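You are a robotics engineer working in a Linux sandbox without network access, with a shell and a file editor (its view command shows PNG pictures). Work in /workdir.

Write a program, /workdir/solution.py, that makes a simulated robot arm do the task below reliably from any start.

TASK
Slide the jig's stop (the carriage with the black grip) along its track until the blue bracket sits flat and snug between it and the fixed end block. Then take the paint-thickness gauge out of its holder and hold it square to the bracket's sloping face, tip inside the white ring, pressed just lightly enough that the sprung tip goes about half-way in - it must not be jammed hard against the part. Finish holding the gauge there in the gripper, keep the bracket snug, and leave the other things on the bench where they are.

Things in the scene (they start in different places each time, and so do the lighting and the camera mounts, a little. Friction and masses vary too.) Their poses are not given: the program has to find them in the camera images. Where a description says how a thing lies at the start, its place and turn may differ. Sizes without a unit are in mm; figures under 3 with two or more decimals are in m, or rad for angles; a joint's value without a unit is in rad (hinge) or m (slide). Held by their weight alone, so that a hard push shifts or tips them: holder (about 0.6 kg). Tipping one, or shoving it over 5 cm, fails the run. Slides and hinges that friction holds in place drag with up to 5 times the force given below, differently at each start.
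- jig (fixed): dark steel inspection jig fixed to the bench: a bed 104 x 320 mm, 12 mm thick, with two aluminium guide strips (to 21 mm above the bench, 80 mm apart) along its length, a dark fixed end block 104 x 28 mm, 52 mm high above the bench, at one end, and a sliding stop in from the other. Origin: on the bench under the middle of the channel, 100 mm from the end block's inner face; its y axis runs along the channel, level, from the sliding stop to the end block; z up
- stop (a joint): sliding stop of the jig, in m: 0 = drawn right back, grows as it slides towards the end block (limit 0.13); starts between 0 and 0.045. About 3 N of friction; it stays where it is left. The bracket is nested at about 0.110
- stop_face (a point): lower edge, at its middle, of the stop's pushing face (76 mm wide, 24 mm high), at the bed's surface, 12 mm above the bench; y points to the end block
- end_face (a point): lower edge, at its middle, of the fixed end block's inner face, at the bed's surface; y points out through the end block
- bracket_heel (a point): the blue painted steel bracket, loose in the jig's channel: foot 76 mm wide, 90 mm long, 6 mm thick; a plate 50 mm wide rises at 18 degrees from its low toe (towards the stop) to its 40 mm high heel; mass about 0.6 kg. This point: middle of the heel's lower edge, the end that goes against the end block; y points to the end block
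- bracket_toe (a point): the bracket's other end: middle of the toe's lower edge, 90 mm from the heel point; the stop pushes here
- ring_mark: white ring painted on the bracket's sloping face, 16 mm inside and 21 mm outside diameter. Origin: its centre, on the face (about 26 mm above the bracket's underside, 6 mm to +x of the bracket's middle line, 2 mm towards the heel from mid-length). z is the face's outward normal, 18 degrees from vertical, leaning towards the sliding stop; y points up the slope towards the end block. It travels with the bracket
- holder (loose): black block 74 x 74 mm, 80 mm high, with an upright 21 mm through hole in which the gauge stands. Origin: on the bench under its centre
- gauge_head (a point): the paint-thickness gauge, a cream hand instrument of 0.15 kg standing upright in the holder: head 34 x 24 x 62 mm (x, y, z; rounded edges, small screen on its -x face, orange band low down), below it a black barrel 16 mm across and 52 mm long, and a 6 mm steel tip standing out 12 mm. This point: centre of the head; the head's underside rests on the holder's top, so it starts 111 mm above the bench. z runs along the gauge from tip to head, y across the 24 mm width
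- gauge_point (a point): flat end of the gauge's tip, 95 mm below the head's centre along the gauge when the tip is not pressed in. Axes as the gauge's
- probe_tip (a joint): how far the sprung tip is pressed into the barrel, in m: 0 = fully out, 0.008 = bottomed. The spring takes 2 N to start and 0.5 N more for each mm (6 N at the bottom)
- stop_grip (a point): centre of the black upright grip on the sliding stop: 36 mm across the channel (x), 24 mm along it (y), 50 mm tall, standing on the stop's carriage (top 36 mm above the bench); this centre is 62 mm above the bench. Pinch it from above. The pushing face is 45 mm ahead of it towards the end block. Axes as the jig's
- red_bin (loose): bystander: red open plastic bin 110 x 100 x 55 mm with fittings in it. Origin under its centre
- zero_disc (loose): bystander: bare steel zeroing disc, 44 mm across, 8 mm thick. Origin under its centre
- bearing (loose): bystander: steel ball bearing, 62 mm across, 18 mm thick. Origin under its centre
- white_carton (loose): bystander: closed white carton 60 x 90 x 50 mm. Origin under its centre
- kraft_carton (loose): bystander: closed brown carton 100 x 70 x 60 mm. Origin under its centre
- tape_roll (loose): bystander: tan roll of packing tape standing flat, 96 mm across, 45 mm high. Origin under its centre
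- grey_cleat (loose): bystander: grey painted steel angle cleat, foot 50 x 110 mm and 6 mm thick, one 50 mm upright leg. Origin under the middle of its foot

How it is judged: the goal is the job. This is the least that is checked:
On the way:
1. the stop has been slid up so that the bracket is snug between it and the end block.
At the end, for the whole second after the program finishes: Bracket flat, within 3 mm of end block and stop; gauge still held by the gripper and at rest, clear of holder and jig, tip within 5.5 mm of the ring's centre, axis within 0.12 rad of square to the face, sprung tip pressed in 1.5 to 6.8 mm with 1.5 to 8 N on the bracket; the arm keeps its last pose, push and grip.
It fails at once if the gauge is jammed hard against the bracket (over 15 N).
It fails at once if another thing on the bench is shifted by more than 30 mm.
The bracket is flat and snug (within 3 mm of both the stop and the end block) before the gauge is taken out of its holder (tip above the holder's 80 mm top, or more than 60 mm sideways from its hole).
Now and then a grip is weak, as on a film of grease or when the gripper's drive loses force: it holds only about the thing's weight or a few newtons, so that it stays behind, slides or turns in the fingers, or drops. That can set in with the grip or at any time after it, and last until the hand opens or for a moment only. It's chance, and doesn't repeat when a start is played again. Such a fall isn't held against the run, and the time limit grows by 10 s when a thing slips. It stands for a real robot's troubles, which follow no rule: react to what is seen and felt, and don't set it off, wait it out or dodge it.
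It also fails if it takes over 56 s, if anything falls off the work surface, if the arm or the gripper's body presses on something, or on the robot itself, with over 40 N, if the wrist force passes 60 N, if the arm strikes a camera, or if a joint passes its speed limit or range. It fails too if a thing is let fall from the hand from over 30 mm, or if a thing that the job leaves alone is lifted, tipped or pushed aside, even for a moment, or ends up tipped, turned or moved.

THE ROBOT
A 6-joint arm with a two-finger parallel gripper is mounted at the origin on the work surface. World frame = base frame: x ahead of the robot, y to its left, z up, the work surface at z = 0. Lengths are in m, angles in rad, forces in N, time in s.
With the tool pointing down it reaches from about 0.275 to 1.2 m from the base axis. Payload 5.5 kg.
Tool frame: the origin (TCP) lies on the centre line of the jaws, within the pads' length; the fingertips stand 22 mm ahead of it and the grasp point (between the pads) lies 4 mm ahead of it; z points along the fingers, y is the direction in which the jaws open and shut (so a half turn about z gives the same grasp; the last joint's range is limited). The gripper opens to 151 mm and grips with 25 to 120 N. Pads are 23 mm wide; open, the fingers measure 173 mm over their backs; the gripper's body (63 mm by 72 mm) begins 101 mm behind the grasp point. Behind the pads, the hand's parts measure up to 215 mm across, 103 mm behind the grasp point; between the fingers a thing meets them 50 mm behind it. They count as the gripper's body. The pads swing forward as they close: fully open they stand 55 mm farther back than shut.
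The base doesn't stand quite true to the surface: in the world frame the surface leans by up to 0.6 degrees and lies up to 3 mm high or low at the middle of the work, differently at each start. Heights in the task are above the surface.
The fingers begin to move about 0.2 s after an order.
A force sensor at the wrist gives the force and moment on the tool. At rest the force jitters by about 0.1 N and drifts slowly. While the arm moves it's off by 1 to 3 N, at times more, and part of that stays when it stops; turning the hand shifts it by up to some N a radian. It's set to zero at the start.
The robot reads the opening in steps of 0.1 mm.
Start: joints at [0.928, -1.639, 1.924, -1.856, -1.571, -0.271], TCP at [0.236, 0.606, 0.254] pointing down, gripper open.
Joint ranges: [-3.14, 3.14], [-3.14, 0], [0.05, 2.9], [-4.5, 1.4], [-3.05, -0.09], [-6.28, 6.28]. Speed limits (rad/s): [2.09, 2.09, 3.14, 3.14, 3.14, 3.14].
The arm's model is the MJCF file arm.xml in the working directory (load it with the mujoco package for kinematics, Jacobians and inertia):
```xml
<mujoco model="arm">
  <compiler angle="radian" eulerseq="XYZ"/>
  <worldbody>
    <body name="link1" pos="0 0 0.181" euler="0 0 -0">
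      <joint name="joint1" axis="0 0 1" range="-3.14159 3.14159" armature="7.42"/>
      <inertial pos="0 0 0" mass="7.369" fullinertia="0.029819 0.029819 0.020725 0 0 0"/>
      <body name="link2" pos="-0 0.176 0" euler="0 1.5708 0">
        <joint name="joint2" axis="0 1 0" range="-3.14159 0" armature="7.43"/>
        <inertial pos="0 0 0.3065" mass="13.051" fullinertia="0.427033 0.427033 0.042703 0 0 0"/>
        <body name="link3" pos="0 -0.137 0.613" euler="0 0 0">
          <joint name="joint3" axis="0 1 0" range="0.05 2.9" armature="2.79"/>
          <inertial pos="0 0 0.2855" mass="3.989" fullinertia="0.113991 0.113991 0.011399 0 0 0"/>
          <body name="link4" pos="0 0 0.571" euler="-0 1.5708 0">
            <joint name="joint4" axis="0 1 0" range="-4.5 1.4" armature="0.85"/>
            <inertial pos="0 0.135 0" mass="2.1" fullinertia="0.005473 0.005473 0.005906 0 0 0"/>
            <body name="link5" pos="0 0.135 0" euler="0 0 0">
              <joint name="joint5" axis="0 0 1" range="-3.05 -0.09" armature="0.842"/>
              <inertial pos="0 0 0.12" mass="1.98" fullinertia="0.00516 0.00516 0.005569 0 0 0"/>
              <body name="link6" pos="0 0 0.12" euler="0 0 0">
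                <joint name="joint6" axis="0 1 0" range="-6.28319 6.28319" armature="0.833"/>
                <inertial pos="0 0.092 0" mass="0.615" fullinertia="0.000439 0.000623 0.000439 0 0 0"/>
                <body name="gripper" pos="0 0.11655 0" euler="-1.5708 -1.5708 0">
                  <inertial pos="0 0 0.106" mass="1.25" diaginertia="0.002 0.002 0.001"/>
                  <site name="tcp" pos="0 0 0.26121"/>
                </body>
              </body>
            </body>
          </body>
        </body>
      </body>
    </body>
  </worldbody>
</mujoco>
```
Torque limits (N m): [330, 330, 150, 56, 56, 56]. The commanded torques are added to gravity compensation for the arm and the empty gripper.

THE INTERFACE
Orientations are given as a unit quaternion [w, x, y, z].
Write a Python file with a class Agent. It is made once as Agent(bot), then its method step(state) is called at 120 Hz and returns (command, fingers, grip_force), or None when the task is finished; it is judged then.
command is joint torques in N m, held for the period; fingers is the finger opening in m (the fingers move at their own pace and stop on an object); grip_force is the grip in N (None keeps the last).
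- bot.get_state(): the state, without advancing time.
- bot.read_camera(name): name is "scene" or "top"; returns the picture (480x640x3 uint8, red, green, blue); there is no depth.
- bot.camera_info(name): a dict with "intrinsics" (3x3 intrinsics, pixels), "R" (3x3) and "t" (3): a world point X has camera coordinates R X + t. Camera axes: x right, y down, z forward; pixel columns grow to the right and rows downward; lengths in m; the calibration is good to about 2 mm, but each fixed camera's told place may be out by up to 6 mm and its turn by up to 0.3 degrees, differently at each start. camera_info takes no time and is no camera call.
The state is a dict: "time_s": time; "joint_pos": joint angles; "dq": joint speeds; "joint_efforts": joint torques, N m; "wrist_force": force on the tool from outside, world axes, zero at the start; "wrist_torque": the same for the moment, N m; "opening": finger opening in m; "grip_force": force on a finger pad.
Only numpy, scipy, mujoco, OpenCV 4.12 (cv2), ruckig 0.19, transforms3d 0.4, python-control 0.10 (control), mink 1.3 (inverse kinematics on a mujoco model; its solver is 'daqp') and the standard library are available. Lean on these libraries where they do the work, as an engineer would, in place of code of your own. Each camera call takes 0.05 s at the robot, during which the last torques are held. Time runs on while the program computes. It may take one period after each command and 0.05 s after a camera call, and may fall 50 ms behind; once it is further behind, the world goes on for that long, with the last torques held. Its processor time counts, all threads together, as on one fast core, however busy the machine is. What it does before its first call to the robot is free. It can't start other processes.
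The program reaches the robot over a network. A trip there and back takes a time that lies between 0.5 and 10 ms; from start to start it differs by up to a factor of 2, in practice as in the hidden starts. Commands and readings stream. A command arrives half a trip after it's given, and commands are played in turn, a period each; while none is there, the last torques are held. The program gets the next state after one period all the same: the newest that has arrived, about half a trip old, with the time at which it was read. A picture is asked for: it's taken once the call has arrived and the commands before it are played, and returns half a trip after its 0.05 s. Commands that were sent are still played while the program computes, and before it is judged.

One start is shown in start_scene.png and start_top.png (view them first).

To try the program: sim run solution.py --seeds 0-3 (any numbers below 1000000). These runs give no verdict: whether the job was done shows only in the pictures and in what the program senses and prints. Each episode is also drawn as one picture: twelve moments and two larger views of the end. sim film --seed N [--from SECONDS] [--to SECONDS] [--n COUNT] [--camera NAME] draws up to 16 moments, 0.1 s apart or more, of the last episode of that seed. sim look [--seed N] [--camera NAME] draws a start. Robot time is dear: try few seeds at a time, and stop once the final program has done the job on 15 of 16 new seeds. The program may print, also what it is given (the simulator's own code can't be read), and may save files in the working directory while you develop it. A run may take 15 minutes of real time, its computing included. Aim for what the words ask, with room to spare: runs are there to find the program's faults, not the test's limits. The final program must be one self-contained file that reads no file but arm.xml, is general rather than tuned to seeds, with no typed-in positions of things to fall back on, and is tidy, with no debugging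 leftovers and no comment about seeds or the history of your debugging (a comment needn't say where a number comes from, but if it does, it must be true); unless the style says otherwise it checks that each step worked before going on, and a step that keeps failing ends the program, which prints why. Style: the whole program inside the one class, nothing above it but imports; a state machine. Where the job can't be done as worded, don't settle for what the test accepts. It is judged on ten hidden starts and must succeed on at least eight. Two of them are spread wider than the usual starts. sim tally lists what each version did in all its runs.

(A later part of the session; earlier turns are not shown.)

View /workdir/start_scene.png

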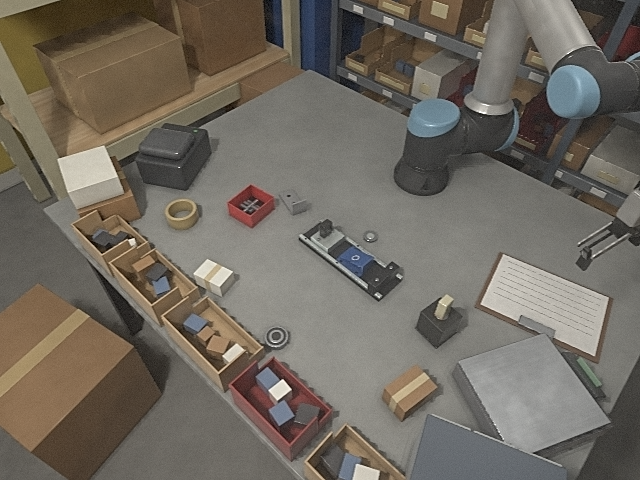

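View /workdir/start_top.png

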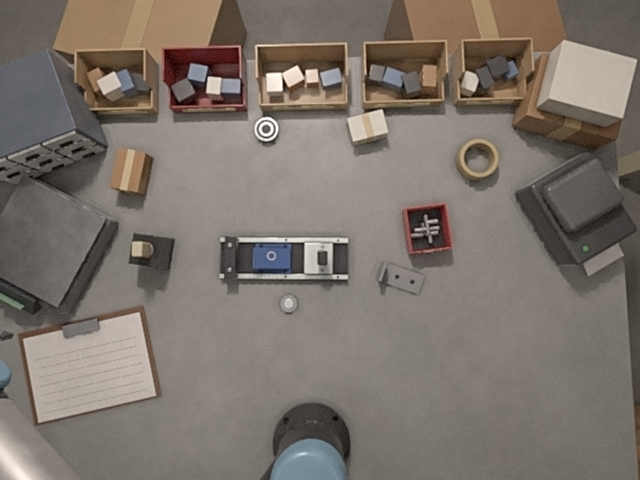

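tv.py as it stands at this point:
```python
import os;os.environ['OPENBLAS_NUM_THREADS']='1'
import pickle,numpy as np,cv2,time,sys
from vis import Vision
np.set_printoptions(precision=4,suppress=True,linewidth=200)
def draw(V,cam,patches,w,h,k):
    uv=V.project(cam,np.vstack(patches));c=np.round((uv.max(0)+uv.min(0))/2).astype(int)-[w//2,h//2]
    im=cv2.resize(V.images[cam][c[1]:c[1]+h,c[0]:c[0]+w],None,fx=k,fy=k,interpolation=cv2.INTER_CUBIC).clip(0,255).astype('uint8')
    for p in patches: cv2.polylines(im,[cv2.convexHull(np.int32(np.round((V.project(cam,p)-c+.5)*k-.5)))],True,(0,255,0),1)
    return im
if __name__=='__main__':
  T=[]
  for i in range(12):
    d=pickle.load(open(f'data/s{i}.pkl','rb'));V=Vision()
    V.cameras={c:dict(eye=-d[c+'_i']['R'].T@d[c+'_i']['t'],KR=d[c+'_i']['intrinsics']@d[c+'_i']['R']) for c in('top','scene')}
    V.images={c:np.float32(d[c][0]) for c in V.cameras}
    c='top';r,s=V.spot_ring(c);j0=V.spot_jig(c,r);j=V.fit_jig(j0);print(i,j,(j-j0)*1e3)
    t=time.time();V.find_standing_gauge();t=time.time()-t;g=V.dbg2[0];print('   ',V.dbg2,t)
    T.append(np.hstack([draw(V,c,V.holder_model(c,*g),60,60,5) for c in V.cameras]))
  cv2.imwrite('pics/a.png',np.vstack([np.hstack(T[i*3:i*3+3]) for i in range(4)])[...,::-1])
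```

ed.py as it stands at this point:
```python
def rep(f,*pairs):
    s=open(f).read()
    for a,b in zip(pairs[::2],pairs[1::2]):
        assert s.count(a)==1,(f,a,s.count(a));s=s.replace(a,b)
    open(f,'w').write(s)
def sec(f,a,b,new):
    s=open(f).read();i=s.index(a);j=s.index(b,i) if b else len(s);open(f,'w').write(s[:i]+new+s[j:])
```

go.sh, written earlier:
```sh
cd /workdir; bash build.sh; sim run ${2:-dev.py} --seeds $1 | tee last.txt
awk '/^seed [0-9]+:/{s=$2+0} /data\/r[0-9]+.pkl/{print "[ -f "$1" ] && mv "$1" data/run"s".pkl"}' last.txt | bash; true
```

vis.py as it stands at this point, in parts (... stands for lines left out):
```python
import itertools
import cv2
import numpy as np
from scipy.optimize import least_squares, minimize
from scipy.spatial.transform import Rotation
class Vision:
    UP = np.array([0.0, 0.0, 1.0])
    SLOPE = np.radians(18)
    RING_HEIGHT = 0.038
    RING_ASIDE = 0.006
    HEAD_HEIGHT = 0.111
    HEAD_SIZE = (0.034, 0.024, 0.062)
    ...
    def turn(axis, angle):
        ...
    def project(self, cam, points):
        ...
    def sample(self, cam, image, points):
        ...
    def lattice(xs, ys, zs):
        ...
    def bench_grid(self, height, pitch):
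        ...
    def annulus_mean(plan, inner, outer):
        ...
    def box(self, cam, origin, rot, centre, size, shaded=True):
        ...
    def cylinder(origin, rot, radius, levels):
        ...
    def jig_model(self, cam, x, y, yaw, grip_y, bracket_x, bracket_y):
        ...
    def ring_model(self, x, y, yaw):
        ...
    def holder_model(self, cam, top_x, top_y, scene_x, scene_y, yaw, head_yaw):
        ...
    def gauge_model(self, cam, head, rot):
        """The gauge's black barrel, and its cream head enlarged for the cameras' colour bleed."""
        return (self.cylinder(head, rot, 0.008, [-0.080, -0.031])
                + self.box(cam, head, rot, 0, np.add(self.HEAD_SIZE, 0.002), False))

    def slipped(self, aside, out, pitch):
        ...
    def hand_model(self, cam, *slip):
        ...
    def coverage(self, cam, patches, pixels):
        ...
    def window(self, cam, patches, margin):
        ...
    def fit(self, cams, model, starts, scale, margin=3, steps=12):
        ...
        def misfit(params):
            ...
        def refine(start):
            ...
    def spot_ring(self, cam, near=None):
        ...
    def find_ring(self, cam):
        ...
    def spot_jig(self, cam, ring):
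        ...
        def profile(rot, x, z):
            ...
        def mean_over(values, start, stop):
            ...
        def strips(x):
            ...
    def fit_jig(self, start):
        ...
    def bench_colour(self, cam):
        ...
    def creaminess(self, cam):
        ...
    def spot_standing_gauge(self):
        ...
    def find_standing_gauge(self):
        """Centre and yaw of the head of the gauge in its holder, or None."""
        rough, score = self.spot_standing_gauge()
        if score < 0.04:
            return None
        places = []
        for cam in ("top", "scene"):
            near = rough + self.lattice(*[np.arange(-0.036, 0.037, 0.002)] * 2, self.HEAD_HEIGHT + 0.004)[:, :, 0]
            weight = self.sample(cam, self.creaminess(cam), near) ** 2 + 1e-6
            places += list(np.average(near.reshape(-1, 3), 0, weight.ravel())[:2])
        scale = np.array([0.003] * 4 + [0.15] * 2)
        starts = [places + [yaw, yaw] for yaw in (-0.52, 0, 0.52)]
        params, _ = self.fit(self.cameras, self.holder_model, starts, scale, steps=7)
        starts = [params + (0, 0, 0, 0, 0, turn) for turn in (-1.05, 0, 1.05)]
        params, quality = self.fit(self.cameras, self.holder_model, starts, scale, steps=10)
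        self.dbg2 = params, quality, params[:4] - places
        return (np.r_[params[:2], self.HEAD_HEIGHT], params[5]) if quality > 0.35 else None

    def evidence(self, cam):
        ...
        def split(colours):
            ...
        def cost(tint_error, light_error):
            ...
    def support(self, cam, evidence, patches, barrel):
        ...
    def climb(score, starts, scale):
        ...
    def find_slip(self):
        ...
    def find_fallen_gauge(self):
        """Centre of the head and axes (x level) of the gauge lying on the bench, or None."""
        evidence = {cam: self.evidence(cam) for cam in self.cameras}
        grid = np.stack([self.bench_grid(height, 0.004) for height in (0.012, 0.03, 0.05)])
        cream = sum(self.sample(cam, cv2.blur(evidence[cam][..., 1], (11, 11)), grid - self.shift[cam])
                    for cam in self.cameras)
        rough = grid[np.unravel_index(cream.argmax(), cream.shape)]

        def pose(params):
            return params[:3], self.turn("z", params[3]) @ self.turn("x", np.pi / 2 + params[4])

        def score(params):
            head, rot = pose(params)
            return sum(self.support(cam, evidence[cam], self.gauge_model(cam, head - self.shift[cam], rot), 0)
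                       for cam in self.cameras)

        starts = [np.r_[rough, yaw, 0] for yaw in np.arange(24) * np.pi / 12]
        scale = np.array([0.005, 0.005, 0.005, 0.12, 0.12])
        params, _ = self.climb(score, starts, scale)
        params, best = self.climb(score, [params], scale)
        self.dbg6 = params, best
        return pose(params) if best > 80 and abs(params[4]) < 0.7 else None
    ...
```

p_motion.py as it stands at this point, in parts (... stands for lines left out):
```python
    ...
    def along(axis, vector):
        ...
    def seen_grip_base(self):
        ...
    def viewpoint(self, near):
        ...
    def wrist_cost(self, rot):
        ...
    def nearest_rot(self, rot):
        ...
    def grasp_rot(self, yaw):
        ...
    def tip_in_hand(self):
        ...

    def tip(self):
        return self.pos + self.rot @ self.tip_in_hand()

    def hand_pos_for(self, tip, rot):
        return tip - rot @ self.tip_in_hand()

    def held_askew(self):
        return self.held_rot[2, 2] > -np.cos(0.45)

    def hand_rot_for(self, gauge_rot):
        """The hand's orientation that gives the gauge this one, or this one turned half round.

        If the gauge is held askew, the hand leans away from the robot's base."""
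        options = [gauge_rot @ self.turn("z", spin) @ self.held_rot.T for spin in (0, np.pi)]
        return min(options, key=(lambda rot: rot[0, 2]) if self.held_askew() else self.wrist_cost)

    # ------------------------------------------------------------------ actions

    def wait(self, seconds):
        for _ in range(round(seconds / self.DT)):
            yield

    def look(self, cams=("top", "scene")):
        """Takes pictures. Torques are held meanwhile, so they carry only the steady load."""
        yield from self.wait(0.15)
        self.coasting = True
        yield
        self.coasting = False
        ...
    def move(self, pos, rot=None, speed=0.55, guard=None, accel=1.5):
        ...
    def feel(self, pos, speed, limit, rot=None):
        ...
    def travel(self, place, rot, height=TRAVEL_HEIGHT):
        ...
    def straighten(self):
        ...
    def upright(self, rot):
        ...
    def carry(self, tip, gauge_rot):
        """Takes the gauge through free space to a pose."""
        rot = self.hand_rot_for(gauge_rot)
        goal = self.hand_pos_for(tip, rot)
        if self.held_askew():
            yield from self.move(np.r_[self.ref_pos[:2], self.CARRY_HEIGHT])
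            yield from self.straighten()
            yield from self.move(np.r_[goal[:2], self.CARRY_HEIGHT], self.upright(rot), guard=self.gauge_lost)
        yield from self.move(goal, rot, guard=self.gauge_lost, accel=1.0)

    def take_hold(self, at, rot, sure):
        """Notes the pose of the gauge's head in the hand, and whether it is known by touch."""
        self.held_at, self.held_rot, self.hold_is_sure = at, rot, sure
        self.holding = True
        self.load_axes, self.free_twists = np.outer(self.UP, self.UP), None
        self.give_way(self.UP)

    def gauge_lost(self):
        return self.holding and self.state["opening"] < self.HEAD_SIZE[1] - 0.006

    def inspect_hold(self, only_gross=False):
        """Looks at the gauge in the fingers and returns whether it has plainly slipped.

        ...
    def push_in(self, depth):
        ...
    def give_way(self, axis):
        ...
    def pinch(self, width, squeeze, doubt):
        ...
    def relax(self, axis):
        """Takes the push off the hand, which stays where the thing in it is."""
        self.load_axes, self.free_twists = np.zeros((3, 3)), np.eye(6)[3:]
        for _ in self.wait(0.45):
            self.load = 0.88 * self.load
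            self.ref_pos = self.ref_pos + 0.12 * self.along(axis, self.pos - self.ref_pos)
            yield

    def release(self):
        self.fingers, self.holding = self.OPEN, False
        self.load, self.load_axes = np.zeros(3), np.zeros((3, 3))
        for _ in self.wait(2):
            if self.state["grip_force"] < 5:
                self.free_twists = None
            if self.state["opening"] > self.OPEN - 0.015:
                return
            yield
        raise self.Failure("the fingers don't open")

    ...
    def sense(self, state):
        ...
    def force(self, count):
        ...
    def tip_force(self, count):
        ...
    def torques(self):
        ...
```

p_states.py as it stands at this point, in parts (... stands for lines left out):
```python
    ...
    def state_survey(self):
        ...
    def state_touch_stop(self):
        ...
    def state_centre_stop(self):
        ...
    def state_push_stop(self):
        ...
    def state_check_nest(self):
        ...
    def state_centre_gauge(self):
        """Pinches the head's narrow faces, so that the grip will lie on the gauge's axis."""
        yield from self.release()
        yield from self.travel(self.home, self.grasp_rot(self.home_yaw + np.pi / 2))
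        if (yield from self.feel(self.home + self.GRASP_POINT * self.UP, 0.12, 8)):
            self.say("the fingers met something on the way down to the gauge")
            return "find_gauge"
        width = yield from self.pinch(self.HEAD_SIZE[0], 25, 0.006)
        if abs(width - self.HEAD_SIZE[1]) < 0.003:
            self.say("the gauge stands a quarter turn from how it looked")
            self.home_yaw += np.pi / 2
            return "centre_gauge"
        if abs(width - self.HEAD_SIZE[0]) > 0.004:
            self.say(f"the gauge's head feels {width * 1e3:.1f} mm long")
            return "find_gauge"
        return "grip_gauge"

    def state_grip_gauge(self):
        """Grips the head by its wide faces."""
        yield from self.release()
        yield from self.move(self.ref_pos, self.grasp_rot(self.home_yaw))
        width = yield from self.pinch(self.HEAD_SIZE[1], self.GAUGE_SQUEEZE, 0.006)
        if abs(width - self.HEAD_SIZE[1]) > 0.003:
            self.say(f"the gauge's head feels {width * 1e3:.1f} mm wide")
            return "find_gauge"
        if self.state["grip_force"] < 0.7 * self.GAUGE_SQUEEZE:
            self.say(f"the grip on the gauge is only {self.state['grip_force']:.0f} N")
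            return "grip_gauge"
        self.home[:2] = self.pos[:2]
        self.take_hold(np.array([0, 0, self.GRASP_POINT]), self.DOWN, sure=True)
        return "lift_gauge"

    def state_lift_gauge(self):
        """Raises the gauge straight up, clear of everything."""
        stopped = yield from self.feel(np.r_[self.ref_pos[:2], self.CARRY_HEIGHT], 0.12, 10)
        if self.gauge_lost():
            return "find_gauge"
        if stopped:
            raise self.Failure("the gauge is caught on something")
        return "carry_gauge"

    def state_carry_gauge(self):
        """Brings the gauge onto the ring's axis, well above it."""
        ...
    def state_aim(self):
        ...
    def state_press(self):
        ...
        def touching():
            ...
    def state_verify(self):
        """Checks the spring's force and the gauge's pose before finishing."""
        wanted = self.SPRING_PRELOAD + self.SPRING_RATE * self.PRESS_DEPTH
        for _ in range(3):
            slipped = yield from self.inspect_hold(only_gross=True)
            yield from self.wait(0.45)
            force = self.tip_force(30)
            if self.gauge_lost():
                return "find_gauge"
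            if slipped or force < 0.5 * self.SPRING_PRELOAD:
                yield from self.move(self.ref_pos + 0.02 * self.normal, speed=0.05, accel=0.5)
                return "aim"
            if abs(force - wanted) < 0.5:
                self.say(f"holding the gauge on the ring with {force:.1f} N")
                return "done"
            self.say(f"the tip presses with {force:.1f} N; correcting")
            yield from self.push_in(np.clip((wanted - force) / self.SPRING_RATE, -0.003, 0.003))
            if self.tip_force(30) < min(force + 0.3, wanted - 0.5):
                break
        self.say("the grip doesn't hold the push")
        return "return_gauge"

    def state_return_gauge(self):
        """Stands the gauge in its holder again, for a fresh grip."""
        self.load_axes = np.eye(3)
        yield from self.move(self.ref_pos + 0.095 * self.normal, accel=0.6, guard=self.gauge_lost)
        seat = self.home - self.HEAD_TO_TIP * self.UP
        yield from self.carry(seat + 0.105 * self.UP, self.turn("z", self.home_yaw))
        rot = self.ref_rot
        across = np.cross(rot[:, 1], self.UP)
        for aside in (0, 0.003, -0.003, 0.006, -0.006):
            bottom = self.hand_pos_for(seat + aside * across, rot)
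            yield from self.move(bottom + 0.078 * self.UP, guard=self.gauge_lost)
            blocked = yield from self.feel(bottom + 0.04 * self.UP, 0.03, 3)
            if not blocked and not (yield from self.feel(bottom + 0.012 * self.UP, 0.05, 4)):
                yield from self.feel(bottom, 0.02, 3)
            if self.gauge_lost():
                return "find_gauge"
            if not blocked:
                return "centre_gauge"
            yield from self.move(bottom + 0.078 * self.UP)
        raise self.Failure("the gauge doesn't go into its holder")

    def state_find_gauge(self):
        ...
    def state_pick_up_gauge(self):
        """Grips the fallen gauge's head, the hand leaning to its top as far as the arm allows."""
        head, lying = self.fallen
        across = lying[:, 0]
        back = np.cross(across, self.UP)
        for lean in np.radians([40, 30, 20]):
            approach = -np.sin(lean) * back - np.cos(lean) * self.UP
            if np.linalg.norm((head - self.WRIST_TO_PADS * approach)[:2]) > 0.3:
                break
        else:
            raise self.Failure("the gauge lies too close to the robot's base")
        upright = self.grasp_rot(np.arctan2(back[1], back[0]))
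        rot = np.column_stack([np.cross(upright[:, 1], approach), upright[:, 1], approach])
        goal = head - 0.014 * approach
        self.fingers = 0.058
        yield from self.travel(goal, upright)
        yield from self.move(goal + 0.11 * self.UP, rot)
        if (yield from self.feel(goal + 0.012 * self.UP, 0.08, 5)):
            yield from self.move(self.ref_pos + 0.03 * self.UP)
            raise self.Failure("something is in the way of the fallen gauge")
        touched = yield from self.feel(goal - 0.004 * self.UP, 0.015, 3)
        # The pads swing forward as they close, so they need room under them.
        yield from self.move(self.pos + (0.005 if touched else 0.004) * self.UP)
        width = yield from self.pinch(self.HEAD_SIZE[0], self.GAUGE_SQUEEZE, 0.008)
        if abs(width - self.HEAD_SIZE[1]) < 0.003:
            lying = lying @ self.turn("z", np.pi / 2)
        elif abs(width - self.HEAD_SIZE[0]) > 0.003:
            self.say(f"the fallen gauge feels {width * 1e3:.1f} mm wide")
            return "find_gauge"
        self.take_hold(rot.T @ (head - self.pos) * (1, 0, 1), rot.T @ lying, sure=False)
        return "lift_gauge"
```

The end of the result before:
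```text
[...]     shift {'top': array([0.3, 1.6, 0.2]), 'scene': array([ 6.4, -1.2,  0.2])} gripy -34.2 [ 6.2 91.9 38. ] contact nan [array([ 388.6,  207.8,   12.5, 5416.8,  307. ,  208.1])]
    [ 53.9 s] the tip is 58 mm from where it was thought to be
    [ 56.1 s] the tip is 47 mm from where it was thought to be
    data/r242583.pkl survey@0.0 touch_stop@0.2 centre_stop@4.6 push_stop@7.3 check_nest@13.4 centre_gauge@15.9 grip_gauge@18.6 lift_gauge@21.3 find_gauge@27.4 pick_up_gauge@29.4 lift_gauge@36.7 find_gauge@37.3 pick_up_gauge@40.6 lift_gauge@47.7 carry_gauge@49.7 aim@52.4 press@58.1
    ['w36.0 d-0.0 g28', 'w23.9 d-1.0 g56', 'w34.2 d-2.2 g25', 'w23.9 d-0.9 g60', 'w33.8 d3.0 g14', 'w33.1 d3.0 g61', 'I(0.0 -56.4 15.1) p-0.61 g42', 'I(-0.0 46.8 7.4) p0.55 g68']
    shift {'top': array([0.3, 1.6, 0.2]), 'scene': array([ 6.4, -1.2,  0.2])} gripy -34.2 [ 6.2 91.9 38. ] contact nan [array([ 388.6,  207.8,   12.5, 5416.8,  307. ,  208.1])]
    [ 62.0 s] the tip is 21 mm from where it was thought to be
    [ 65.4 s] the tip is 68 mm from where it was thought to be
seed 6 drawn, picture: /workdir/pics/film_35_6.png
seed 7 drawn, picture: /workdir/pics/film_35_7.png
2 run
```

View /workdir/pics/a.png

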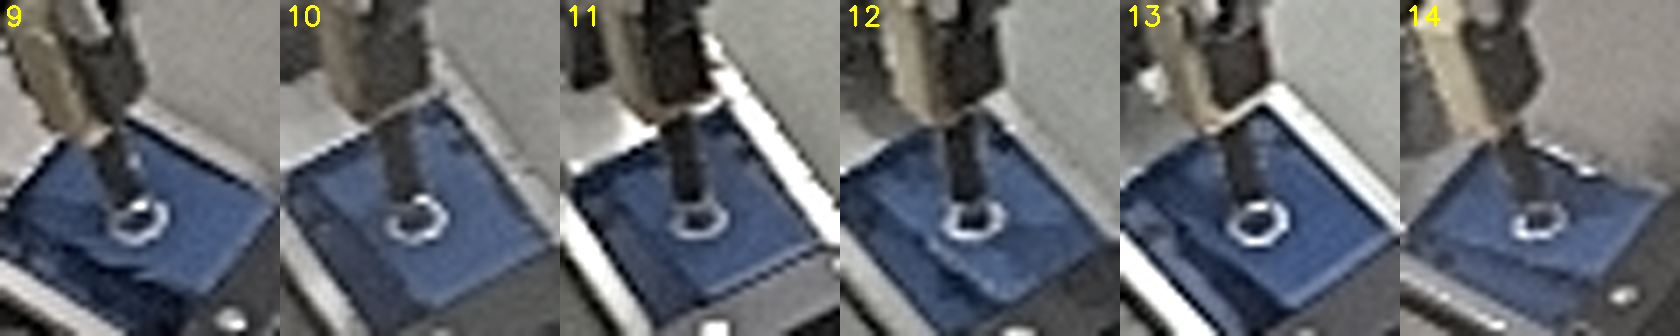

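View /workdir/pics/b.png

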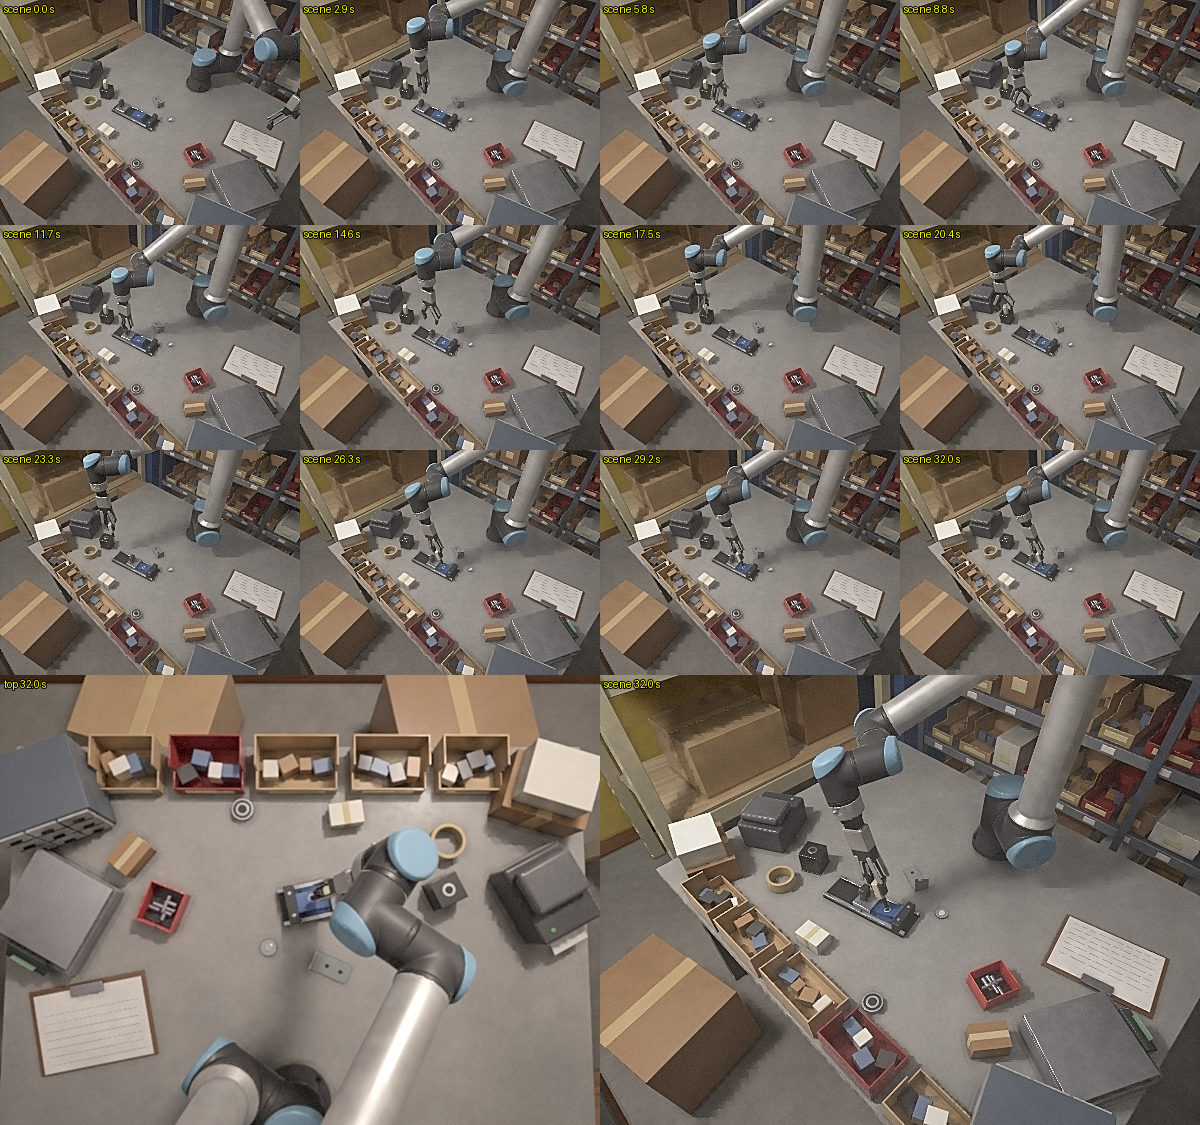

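```bash
cd /workdir; cat > tf.py <<'E'
from tv import *
np.set_printoptions(precision=1)
T=[]
def mk(d,s):
    V=Vision();V.RING_CONTRAST=15;V.__dict__.update(s);V.backdrops={c:np.float32(x) for c,x in d['shots'][0]['images'].items()}
    V.images={c:np.float32(x) for c,x in d['shots'][1]['images'].items()}
    for c in V.cameras:
        p,col=V.window(c,V.jig_model(c,*V.jig),8);V.backdrops[c][tuple(np.int32(p[::-1]))]=col
    V.images={c:np.float32(x) for c,x in s['images'].items()};return V
def both(V,c,m):
    e=V.evidence(c);T.append(draw(V,c,m,60,60,5));k=V.images[c];V.images[c]=np.dstack([e[...,1]*127+128,e[...,0]*0+60,e[...,0]*127+128]);T.append(draw(V,c,m,60,60,5));V.images[c]=k
if __name__=='__main__':
  for i in sys.argv[1:]:
    d=pickle.load(open(f'data/{i}.pkl','rb'))
    for s in [s for s in d['shots'] if s['name']=='find_gauge'][:1]+[s for s in d['shots'] if s['name']in('aim','verify')][:3]:
        V=mk(d,s)
        if s['name']=='find_gauge':
            print('standing',V.spot_standing_gauge());V.find_fallen_gauge();p,b=V.dbg6;print(i,p*1e3,b)
            for c in V.cameras:
                l=np.log(V.sample(c,V.images[c],(p[:3]-V.shift[c])[None])[0]+10)-np.log(V.bench_colour(c)+10);print('  tint',l.mean(),(l-l.mean())*100)
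                both(V,c,V.gauge_model(c,p[:3]-V.shift[c],V.turn('z',p[3])@V.turn('x',np.pi/2+p[4])))
        else:
            sl,g=V.find_slip();print(sl*1e3,g);both(V,'scene',V.hand_model('scene',0,0,0))
  while len(T)%6:T.append(T[0]*0)
  cv2.imwrite('pics/a.png',np.vstack([np.hstack(T[k:k+6]) for k in range(0,len(T),6)])[...,::-1])
E
cp data/run6.pkl data/drop6.pkl; cp data/run7.pkl data/drop7.pkl; python tf.py drop6 drop7
```

View /workdir/pics/a.png

```text
standing (array([ 0.8, -0. ,  0. ]), np.float32(0.04454139))
drop6 [ 456.7  208.7   19.8 1820.5  -99.7] -42.050647906198144
  tint 0.15629053 [ 8.5  1.2 -9.7]
  tint -0.09702984 [ 1.3  4.4 -5.7]
standing (array([ 0.8, -0.1,  0. ]), np.float32(0.051898506))
drop7 [ 388.7  209.1   12.7 5464.4  284.6] 197.19702545916817
  tint 0.18528557 [  6.2   4.2 -10.4]
  tint 0.22161691 [  6.7   4.7 -11.5]
[   7.8    5.  -611.1] 42.04583156460148
[ -3.2   8.3 550.5] 67.62874979804866
```

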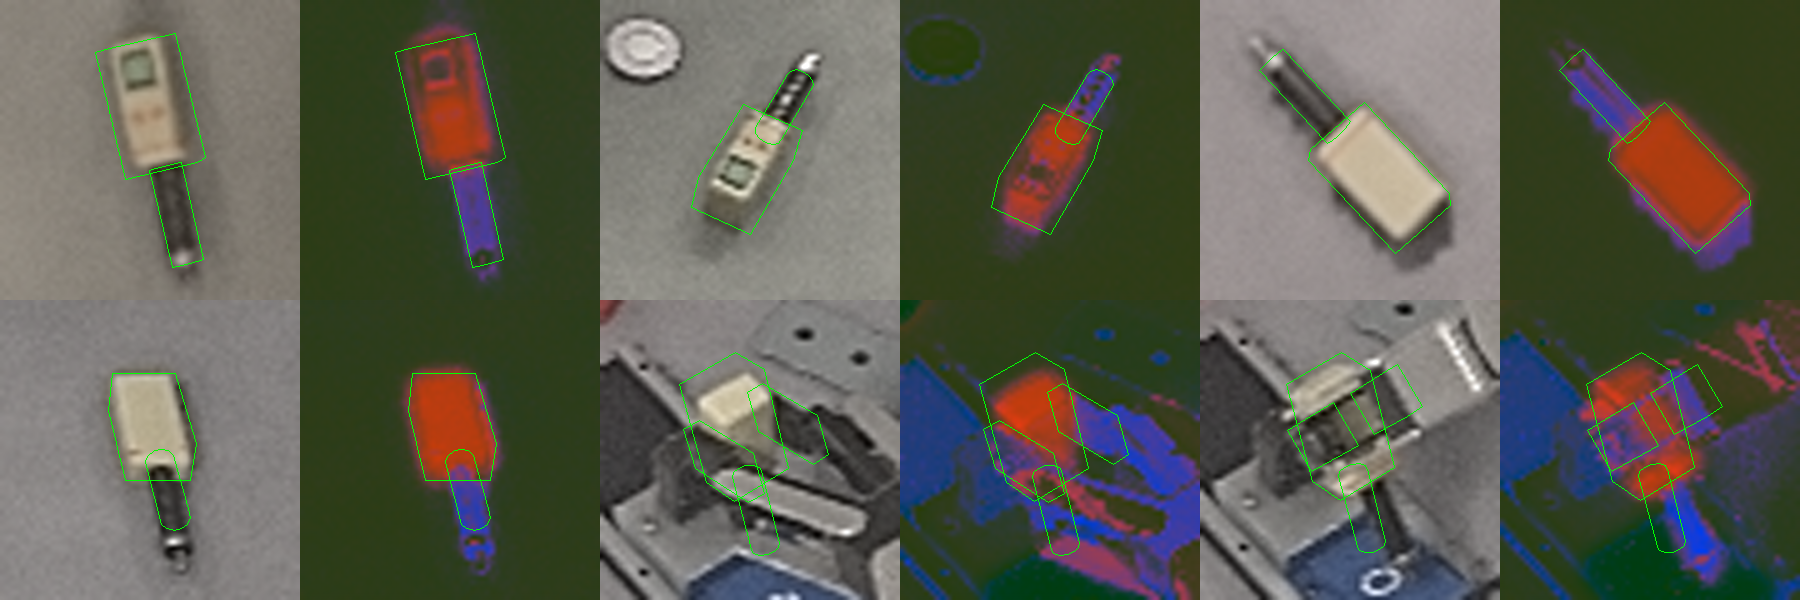

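```bash
cd /workdir; python - <<'E'
from ed import *
sec('vis.py','        def pose(params)','    #END','''        def pose(params, roll):
            tilt = np.pi / 2 + params[4]
            return params[:3], Rotation.from_euler("ZXZ", [params[3], tilt, roll]).as_matrix()

        def locate(roll):
            def score(params):
                head, rot = pose(params, roll)
                return sum(self.support(cam, seen, self.gauge_model(cam, head - self.shift[cam], rot), 0)
                           for cam, seen in evidence.items())

            starts = [np.r_[rough, yaw, 0] for yaw in np.arange(24) * np.pi / 12]
            return *self.climb(score, starts, np.array([0.005, 0.005, 0.005, 0.12, 0.12])), roll

        params, best, roll = max(map(locate, (0, np.pi / 2)), key=lambda result: result[1])
        self.dbg6 = np.r_[params, roll], best
        if params[2] < 0.024 and abs(params[4]) < 0.35:
            params[4] = 0  # it lies flat on the bench
        return pose(params, roll) if best > -80 and abs(params[4]) < 0.7 else None
''')
rep('vis.py','Centre of the head and axes (x level) of the gauge lying on the bench, or None.','Centre of the head and axes of the gauge lying on one of its sides, or None.','[-0.080, -0.031]','[-0.079, -0.031]',
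'if score < 0.04:','if score < 0.05:')
sec('p_motion.py','    def held_askew','    # ------------------------------------------------------------------ actions','''    def hand_rot_for(self, gauge_rot):
        """A hand orientation that gives the gauge's axis this direction.

        A hand that holds the gauge askew leans away from the robot's base, square to the scene
        camera's line of sight so that it doesn't hide the gauge."""
        if not self.held_askew:
            return min((gauge_rot @ self.turn("z", spin) @ self.held_rot.T for spin in (0, np.pi)),
                       key=self.wrist_cost)
        side = np.cross(self.cameras["scene"]["eye"] - self.ring, gauge_rot[:, 2])
        wanted, back = gauge_rot.T @ side * np.sign(side[0]), -self.held_rot[2]
        spin = np.arctan2(wanted[1], wanted[0]) - np.arctan2(back[1], back[0])
        return gauge_rot @ self.turn("z", spin) @ self.held_rot.T

''')
rep('p_motion.py','if self.held_askew():','if self.held_askew:',
'''    def take_hold(self, at, rot, sure):
        """Notes the pose of the gauge's head in the hand, and whether it is known by touch."""
        self.held_at, self.held_rot, self.hold_is_sure = at, rot, sure
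        self.holding = True
''','''    def take_hold(self, at, rot, askew):
        """Notes the pose of the gauge's head in the hand; only a straight hold is known by touch."""
        self.held_at, self.held_rot = at, rot
        self.holding, self.held_askew, self.hold_is_sure = True, askew, not askew
''',
'    def gauge_lost','''    def grip_is_weak(self):
        return self.state["grip_force"] < 0.7 * self.squeeze

    def gauge_lost''',
'    def relax','''    def grip_head(self, width):
        """Grips the gauge's head, and does so afresh if the grip feels weak. Returns its width."""
        for _ in range(self.MAX_VISITS):
            felt = yield from self.pinch(width, self.GAUGE_SQUEEZE, 0.006)
            if felt < 0.01 or not self.grip_is_weak():
                return felt
            self.say(f"the grip on the gauge is only {self.state['grip_force']:.0f} N")
            yield from self.release(width + 0.024)
        raise self.Failure("the gripper doesn't reach its force")

    def relax''',
'def release(self):','def release(self, opening=OPEN):','self.OPEN, False','opening, False','> self.OPEN - 0.015','> opening - 0.015')
rep('p_states.py','self.pinch(self.HEAD_SIZE[1], self.GAUGE_SQUEEZE, 0.006)','self.grip_head(self.HEAD_SIZE[1])',
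'''        if self.state["grip_force"] < 0.7 * self.GAUGE_SQUEEZE:
            self.say(f"the grip on the gauge is only {self.state['grip_force']:.0f} N")
            return "grip_gauge"
''','','sure=True','askew=False','sure=False','askew=True',
'self.pinch(self.HEAD_SIZE[0], self.GAUGE_SQUEEZE, 0.008)','self.grip_head(self.HEAD_SIZE[0])',
'''caught on something")
''','''caught on something")
        if self.grip_is_weak() and not self.held_askew:
            self.say("the grip on the gauge has weakened")
            return "return_gauge"
''',
'''        self.load_axes = np.eye(3)
        yield from self.move(self.ref_pos + 0.095 * self.normal, accel=0.6, guard=self.gauge_lost)
''','',
'''hold the push")
''','''hold the push")
        yield from self.move(self.ref_pos + 0.095 * self.normal, accel=0.6, guard=self.gauge_lost)
''',
'''        seat = self.home''','''        self.load, self.load_axes = self.along(self.UP, self.load), np.outer(self.UP, self.UP)
        seat = self.home''',
'''            if not blocked:
''','''            if not blocked:
                self.home_yaw = Rotation.from_matrix(rot @ self.held_rot).as_euler("ZYX")[0]
''',
'''        across = lying[:, 0]
        back = np.cross(across, self.UP)
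''','''        heading = np.arctan2(lying[1, 2], lying[0, 2])
        back = self.turn("z", heading)[:, 0]
''','[40, 30, 20]','[40, 32, 25]','self.grasp_rot(np.arctan2(back[1], back[0]))','self.grasp_rot(heading)',
'''        if abs(width - self.HEAD_SIZE[1]) < 0.003:
            lying = lying @ self.turn("z", np.pi / 2)
        elif abs(width - self.HEAD_SIZE[0]) > 0.003:
            self.say(f"the fallen gauge feels {width * 1e3:.1f} mm wide")
            return "find_gauge"
''','''        errors = np.abs(width - np.array(self.HEAD_SIZE[:2]))
        if errors.min() > 0.003:
            self.say(f"the fallen gauge feels {width * 1e3:.1f} mm wide")
            return "find_gauge"
        if abs(lying[:, errors.argmin()] @ rot[:, 1]) < 0.5:  # it lay on its other side
            lying = lying @ self.turn("z", np.pi / 2)
''')
E
bash go.sh 6-9 dev_drop.py; python tf.py run6 run7 run8 run9 >/dev/null
```

View /workdir/pics/a.png

```text
seed 6: ran (51.25 s, 0.73 s of it while the program computed)
  peaks (forces smoothed over 0.04 s; joint_speed as a share of its limit): {'wrist_N': 30.57, 'joint_speed': 0.77}
  printed:
    [ 27.1 s] the gauge slipped out of the fingers
    [ 36.4 s] the grip on the gauge is only 35 N
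    [ 49.9 s] holding the gauge on the ring with 3.9 N
    data/r478802.pkl survey@0.0 touch_stop@0.2 centre_stop@4.7 push_stop@7.4 check_nest@13.5 centre_gauge@15.7 grip_gauge@18.3 lift_gauge@21.0 find_gauge@27.1 pick_up_gauge@29.2 lift_gauge@38.4 carry_gauge@40.4 aim@43.4 press@46.1 verify@49.3
    ['w36.0 d0.5 g28', 'w23.9 d-1.0 g56', 'w34.5 d0.2 g25', 'w24.0 d-1.0 g60', 'w23.8 d-0.2 g35', 'w23.6 d0.6 g60', 'I(-1.5 -0.0 -0.3) p0.03 g3', 'I(-0.0 -0.0 -0.4) p0.00 g0', 'I(0.6 0.0 1.3) p-0.01 g1']
    shift {'top': array([0.7, 1. , 1.3]), 'scene': array([-1.1,  3.7,  1.3])} gripy -34.7 [ 7.7 91.5 38. ] contact -0.1 [array([ 353.8,  257.6,   21.4, 4091. , -199.3, 1570.8,   74.9])]
seed 7: ran (49.28 s, 0.91 s of it while the program computed)
  peaks (forces smoothed over 0.04 s; joint_speed as a share of its limit): {'wrist_N': 30.78, 'joint_speed': 0.78}
  printed:
    [ 27.4 s] the gauge slipped out of the fingers
    [ 43.1 s] the tip is 7 mm from where it was thought to be
    [ 48.0 s] holding the gauge on the ring with 3.8 N
    data/r242583.pkl survey@0.0 touch_stop@0.2 centre_stop@4.7 push_stop@7.4 check_nest@13.5 centre_gauge@15.9 grip_gauge@18.6 lift_gauge@21.4 find_gauge@27.4 pick_up_gauge@29.4 lift_gauge@36.7 carry_gauge@38.7 aim@41.6 press@44.3 verify@47.3
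    ['w36.1 d0.0 g27', 'w23.9 d-1.0 g56', 'w34.2 d-2.2 g26', 'w23.9 d-0.9 g60', 'w23.7 d1.4 g60', 'I(4.8 0.0 -4.7) p0.01 g46', 'I(-0.3 -0.0 0.1) p0.01 g0', 'I(-0.4 -0.0 1.7) p-0.00 g2']
    shift {'top': array([0.4, 1.6, 0.3]), 'scene': array([ 6.4, -1.3,  0.3])} gripy -34.2 [ 6.2 91.8 38. ] contact 1.1 [array([ 352.5,  254.7,   14.5, 4108.1,  -40.9, 1570.8,  172.8])]
seed 8: ran (50.8 s, 1.21 s of it while the program computed)
  peaks (forces smoothed over 0.04 s; joint_speed as a share of its limit): {'wrist_N': 31.35, 'joint_speed': 0.7}
  printed:
    [ 28.1 s] the gauge slipped out of the fingers
    [ 49.5 s] holding the gauge on the ring with 4.0 N
    data/r370495.pkl survey@0.0 touch_stop@0.2 centre_stop@5.1 push_stop@7.8 check_nest@14.3 centre_gauge@16.5 grip_gauge@19.3 lift_gauge@22.0 find_gauge@28.1 pick_up_gauge@30.2 lift_gauge@37.5 carry_gauge@39.5 aim@42.8 press@45.5 verify@48.8
    ['w36.1 d2.5 g28', 'w23.9 d-3.1 g56', 'w34.1 d-0.7 g26', 'w23.9 d0.2 g60', 'w33.2 d-1.7 g60', 'I(-0.0 0.4 -0.2) p-0.01 g2', 'I(0.0 -0.3 0.7) p-0.01 g0', 'I(0.0 -0.5 0.5) p-0.01 g0']
    shift {'top': array([ 1.9,  4.3, -0.9]), 'scene': array([-5.6,  4.7, -0.9])} gripy -34.7 [ 6.6 91.5 38. ] contact -0.7 [array([494.1, 141.1,  12.2, 660.4,  -1. ,   0. , 164.8])]
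seed 9: ran (54.38 s, 2.48 s of it while the program computed)
  peaks (forces smoothed over 0.04 s; joint_speed as a share of its limit): {'wrist_N': 29.84, 'joint_speed': 0.75}
  printed:
    [ 28.3 s] the gauge slipped out of the fingers
    [ 31.4 s] can't find the gauge
    [ 32.5 s] can't find the gauge
    [ 48.0 s] the tip is 11 mm from where it was thought to be
    [ 53.1 s] holding the gauge on the ring with 4.1 N
    data/r215871.pkl survey@0.0 touch_stop@0.2 centre_stop@5.1 push_stop@7.8 check_nest@14.5 centre_gauge@16.7 grip_gauge@19.4 lift_gauge@22.2 find_gauge@28.3 find_gauge@31.4 find_gauge@32.5 pick_up_gauge@33.3 lift_gauge@41.2 carry_gauge@43.2 aim@46.4 press@49.2 verify@52.4
    ['w36.0 d-4.4 g26', 'w23.9 d3.4 g55', 'w34.2 d1.2 g25', 'w23.9 d0.7 g60', 'w23.7 d-0.4 g60', 'I(10.2 0.0 -4.3) p0.01 g105', 'I(0.1 -0.0 0.8) p0.00 g0', 'I(0.6 -0.0 0.8) p-0.00 g0']
    shift {'top': array([-3.8, -3.4, -1.9]), 'scene': array([ 3.1, -4.6, -1.9])} gripy -32.7 [ 6.8 91.8 38. ] contact -0.0 [array([ 448.7, -276.2,    7.7, 6052.5,  191.1, 1570.8,   44.8])]
seed 6 drawn, picture: /workdir/pics/film_39_6.png
seed 7 drawn, picture: /workdir/pics/film_39_7.png
seed 8 drawn, picture: /workdir/pics/film_39_8.png
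seed 9 drawn, picture: /workdir/pics/film_39_9.png
4 run
```

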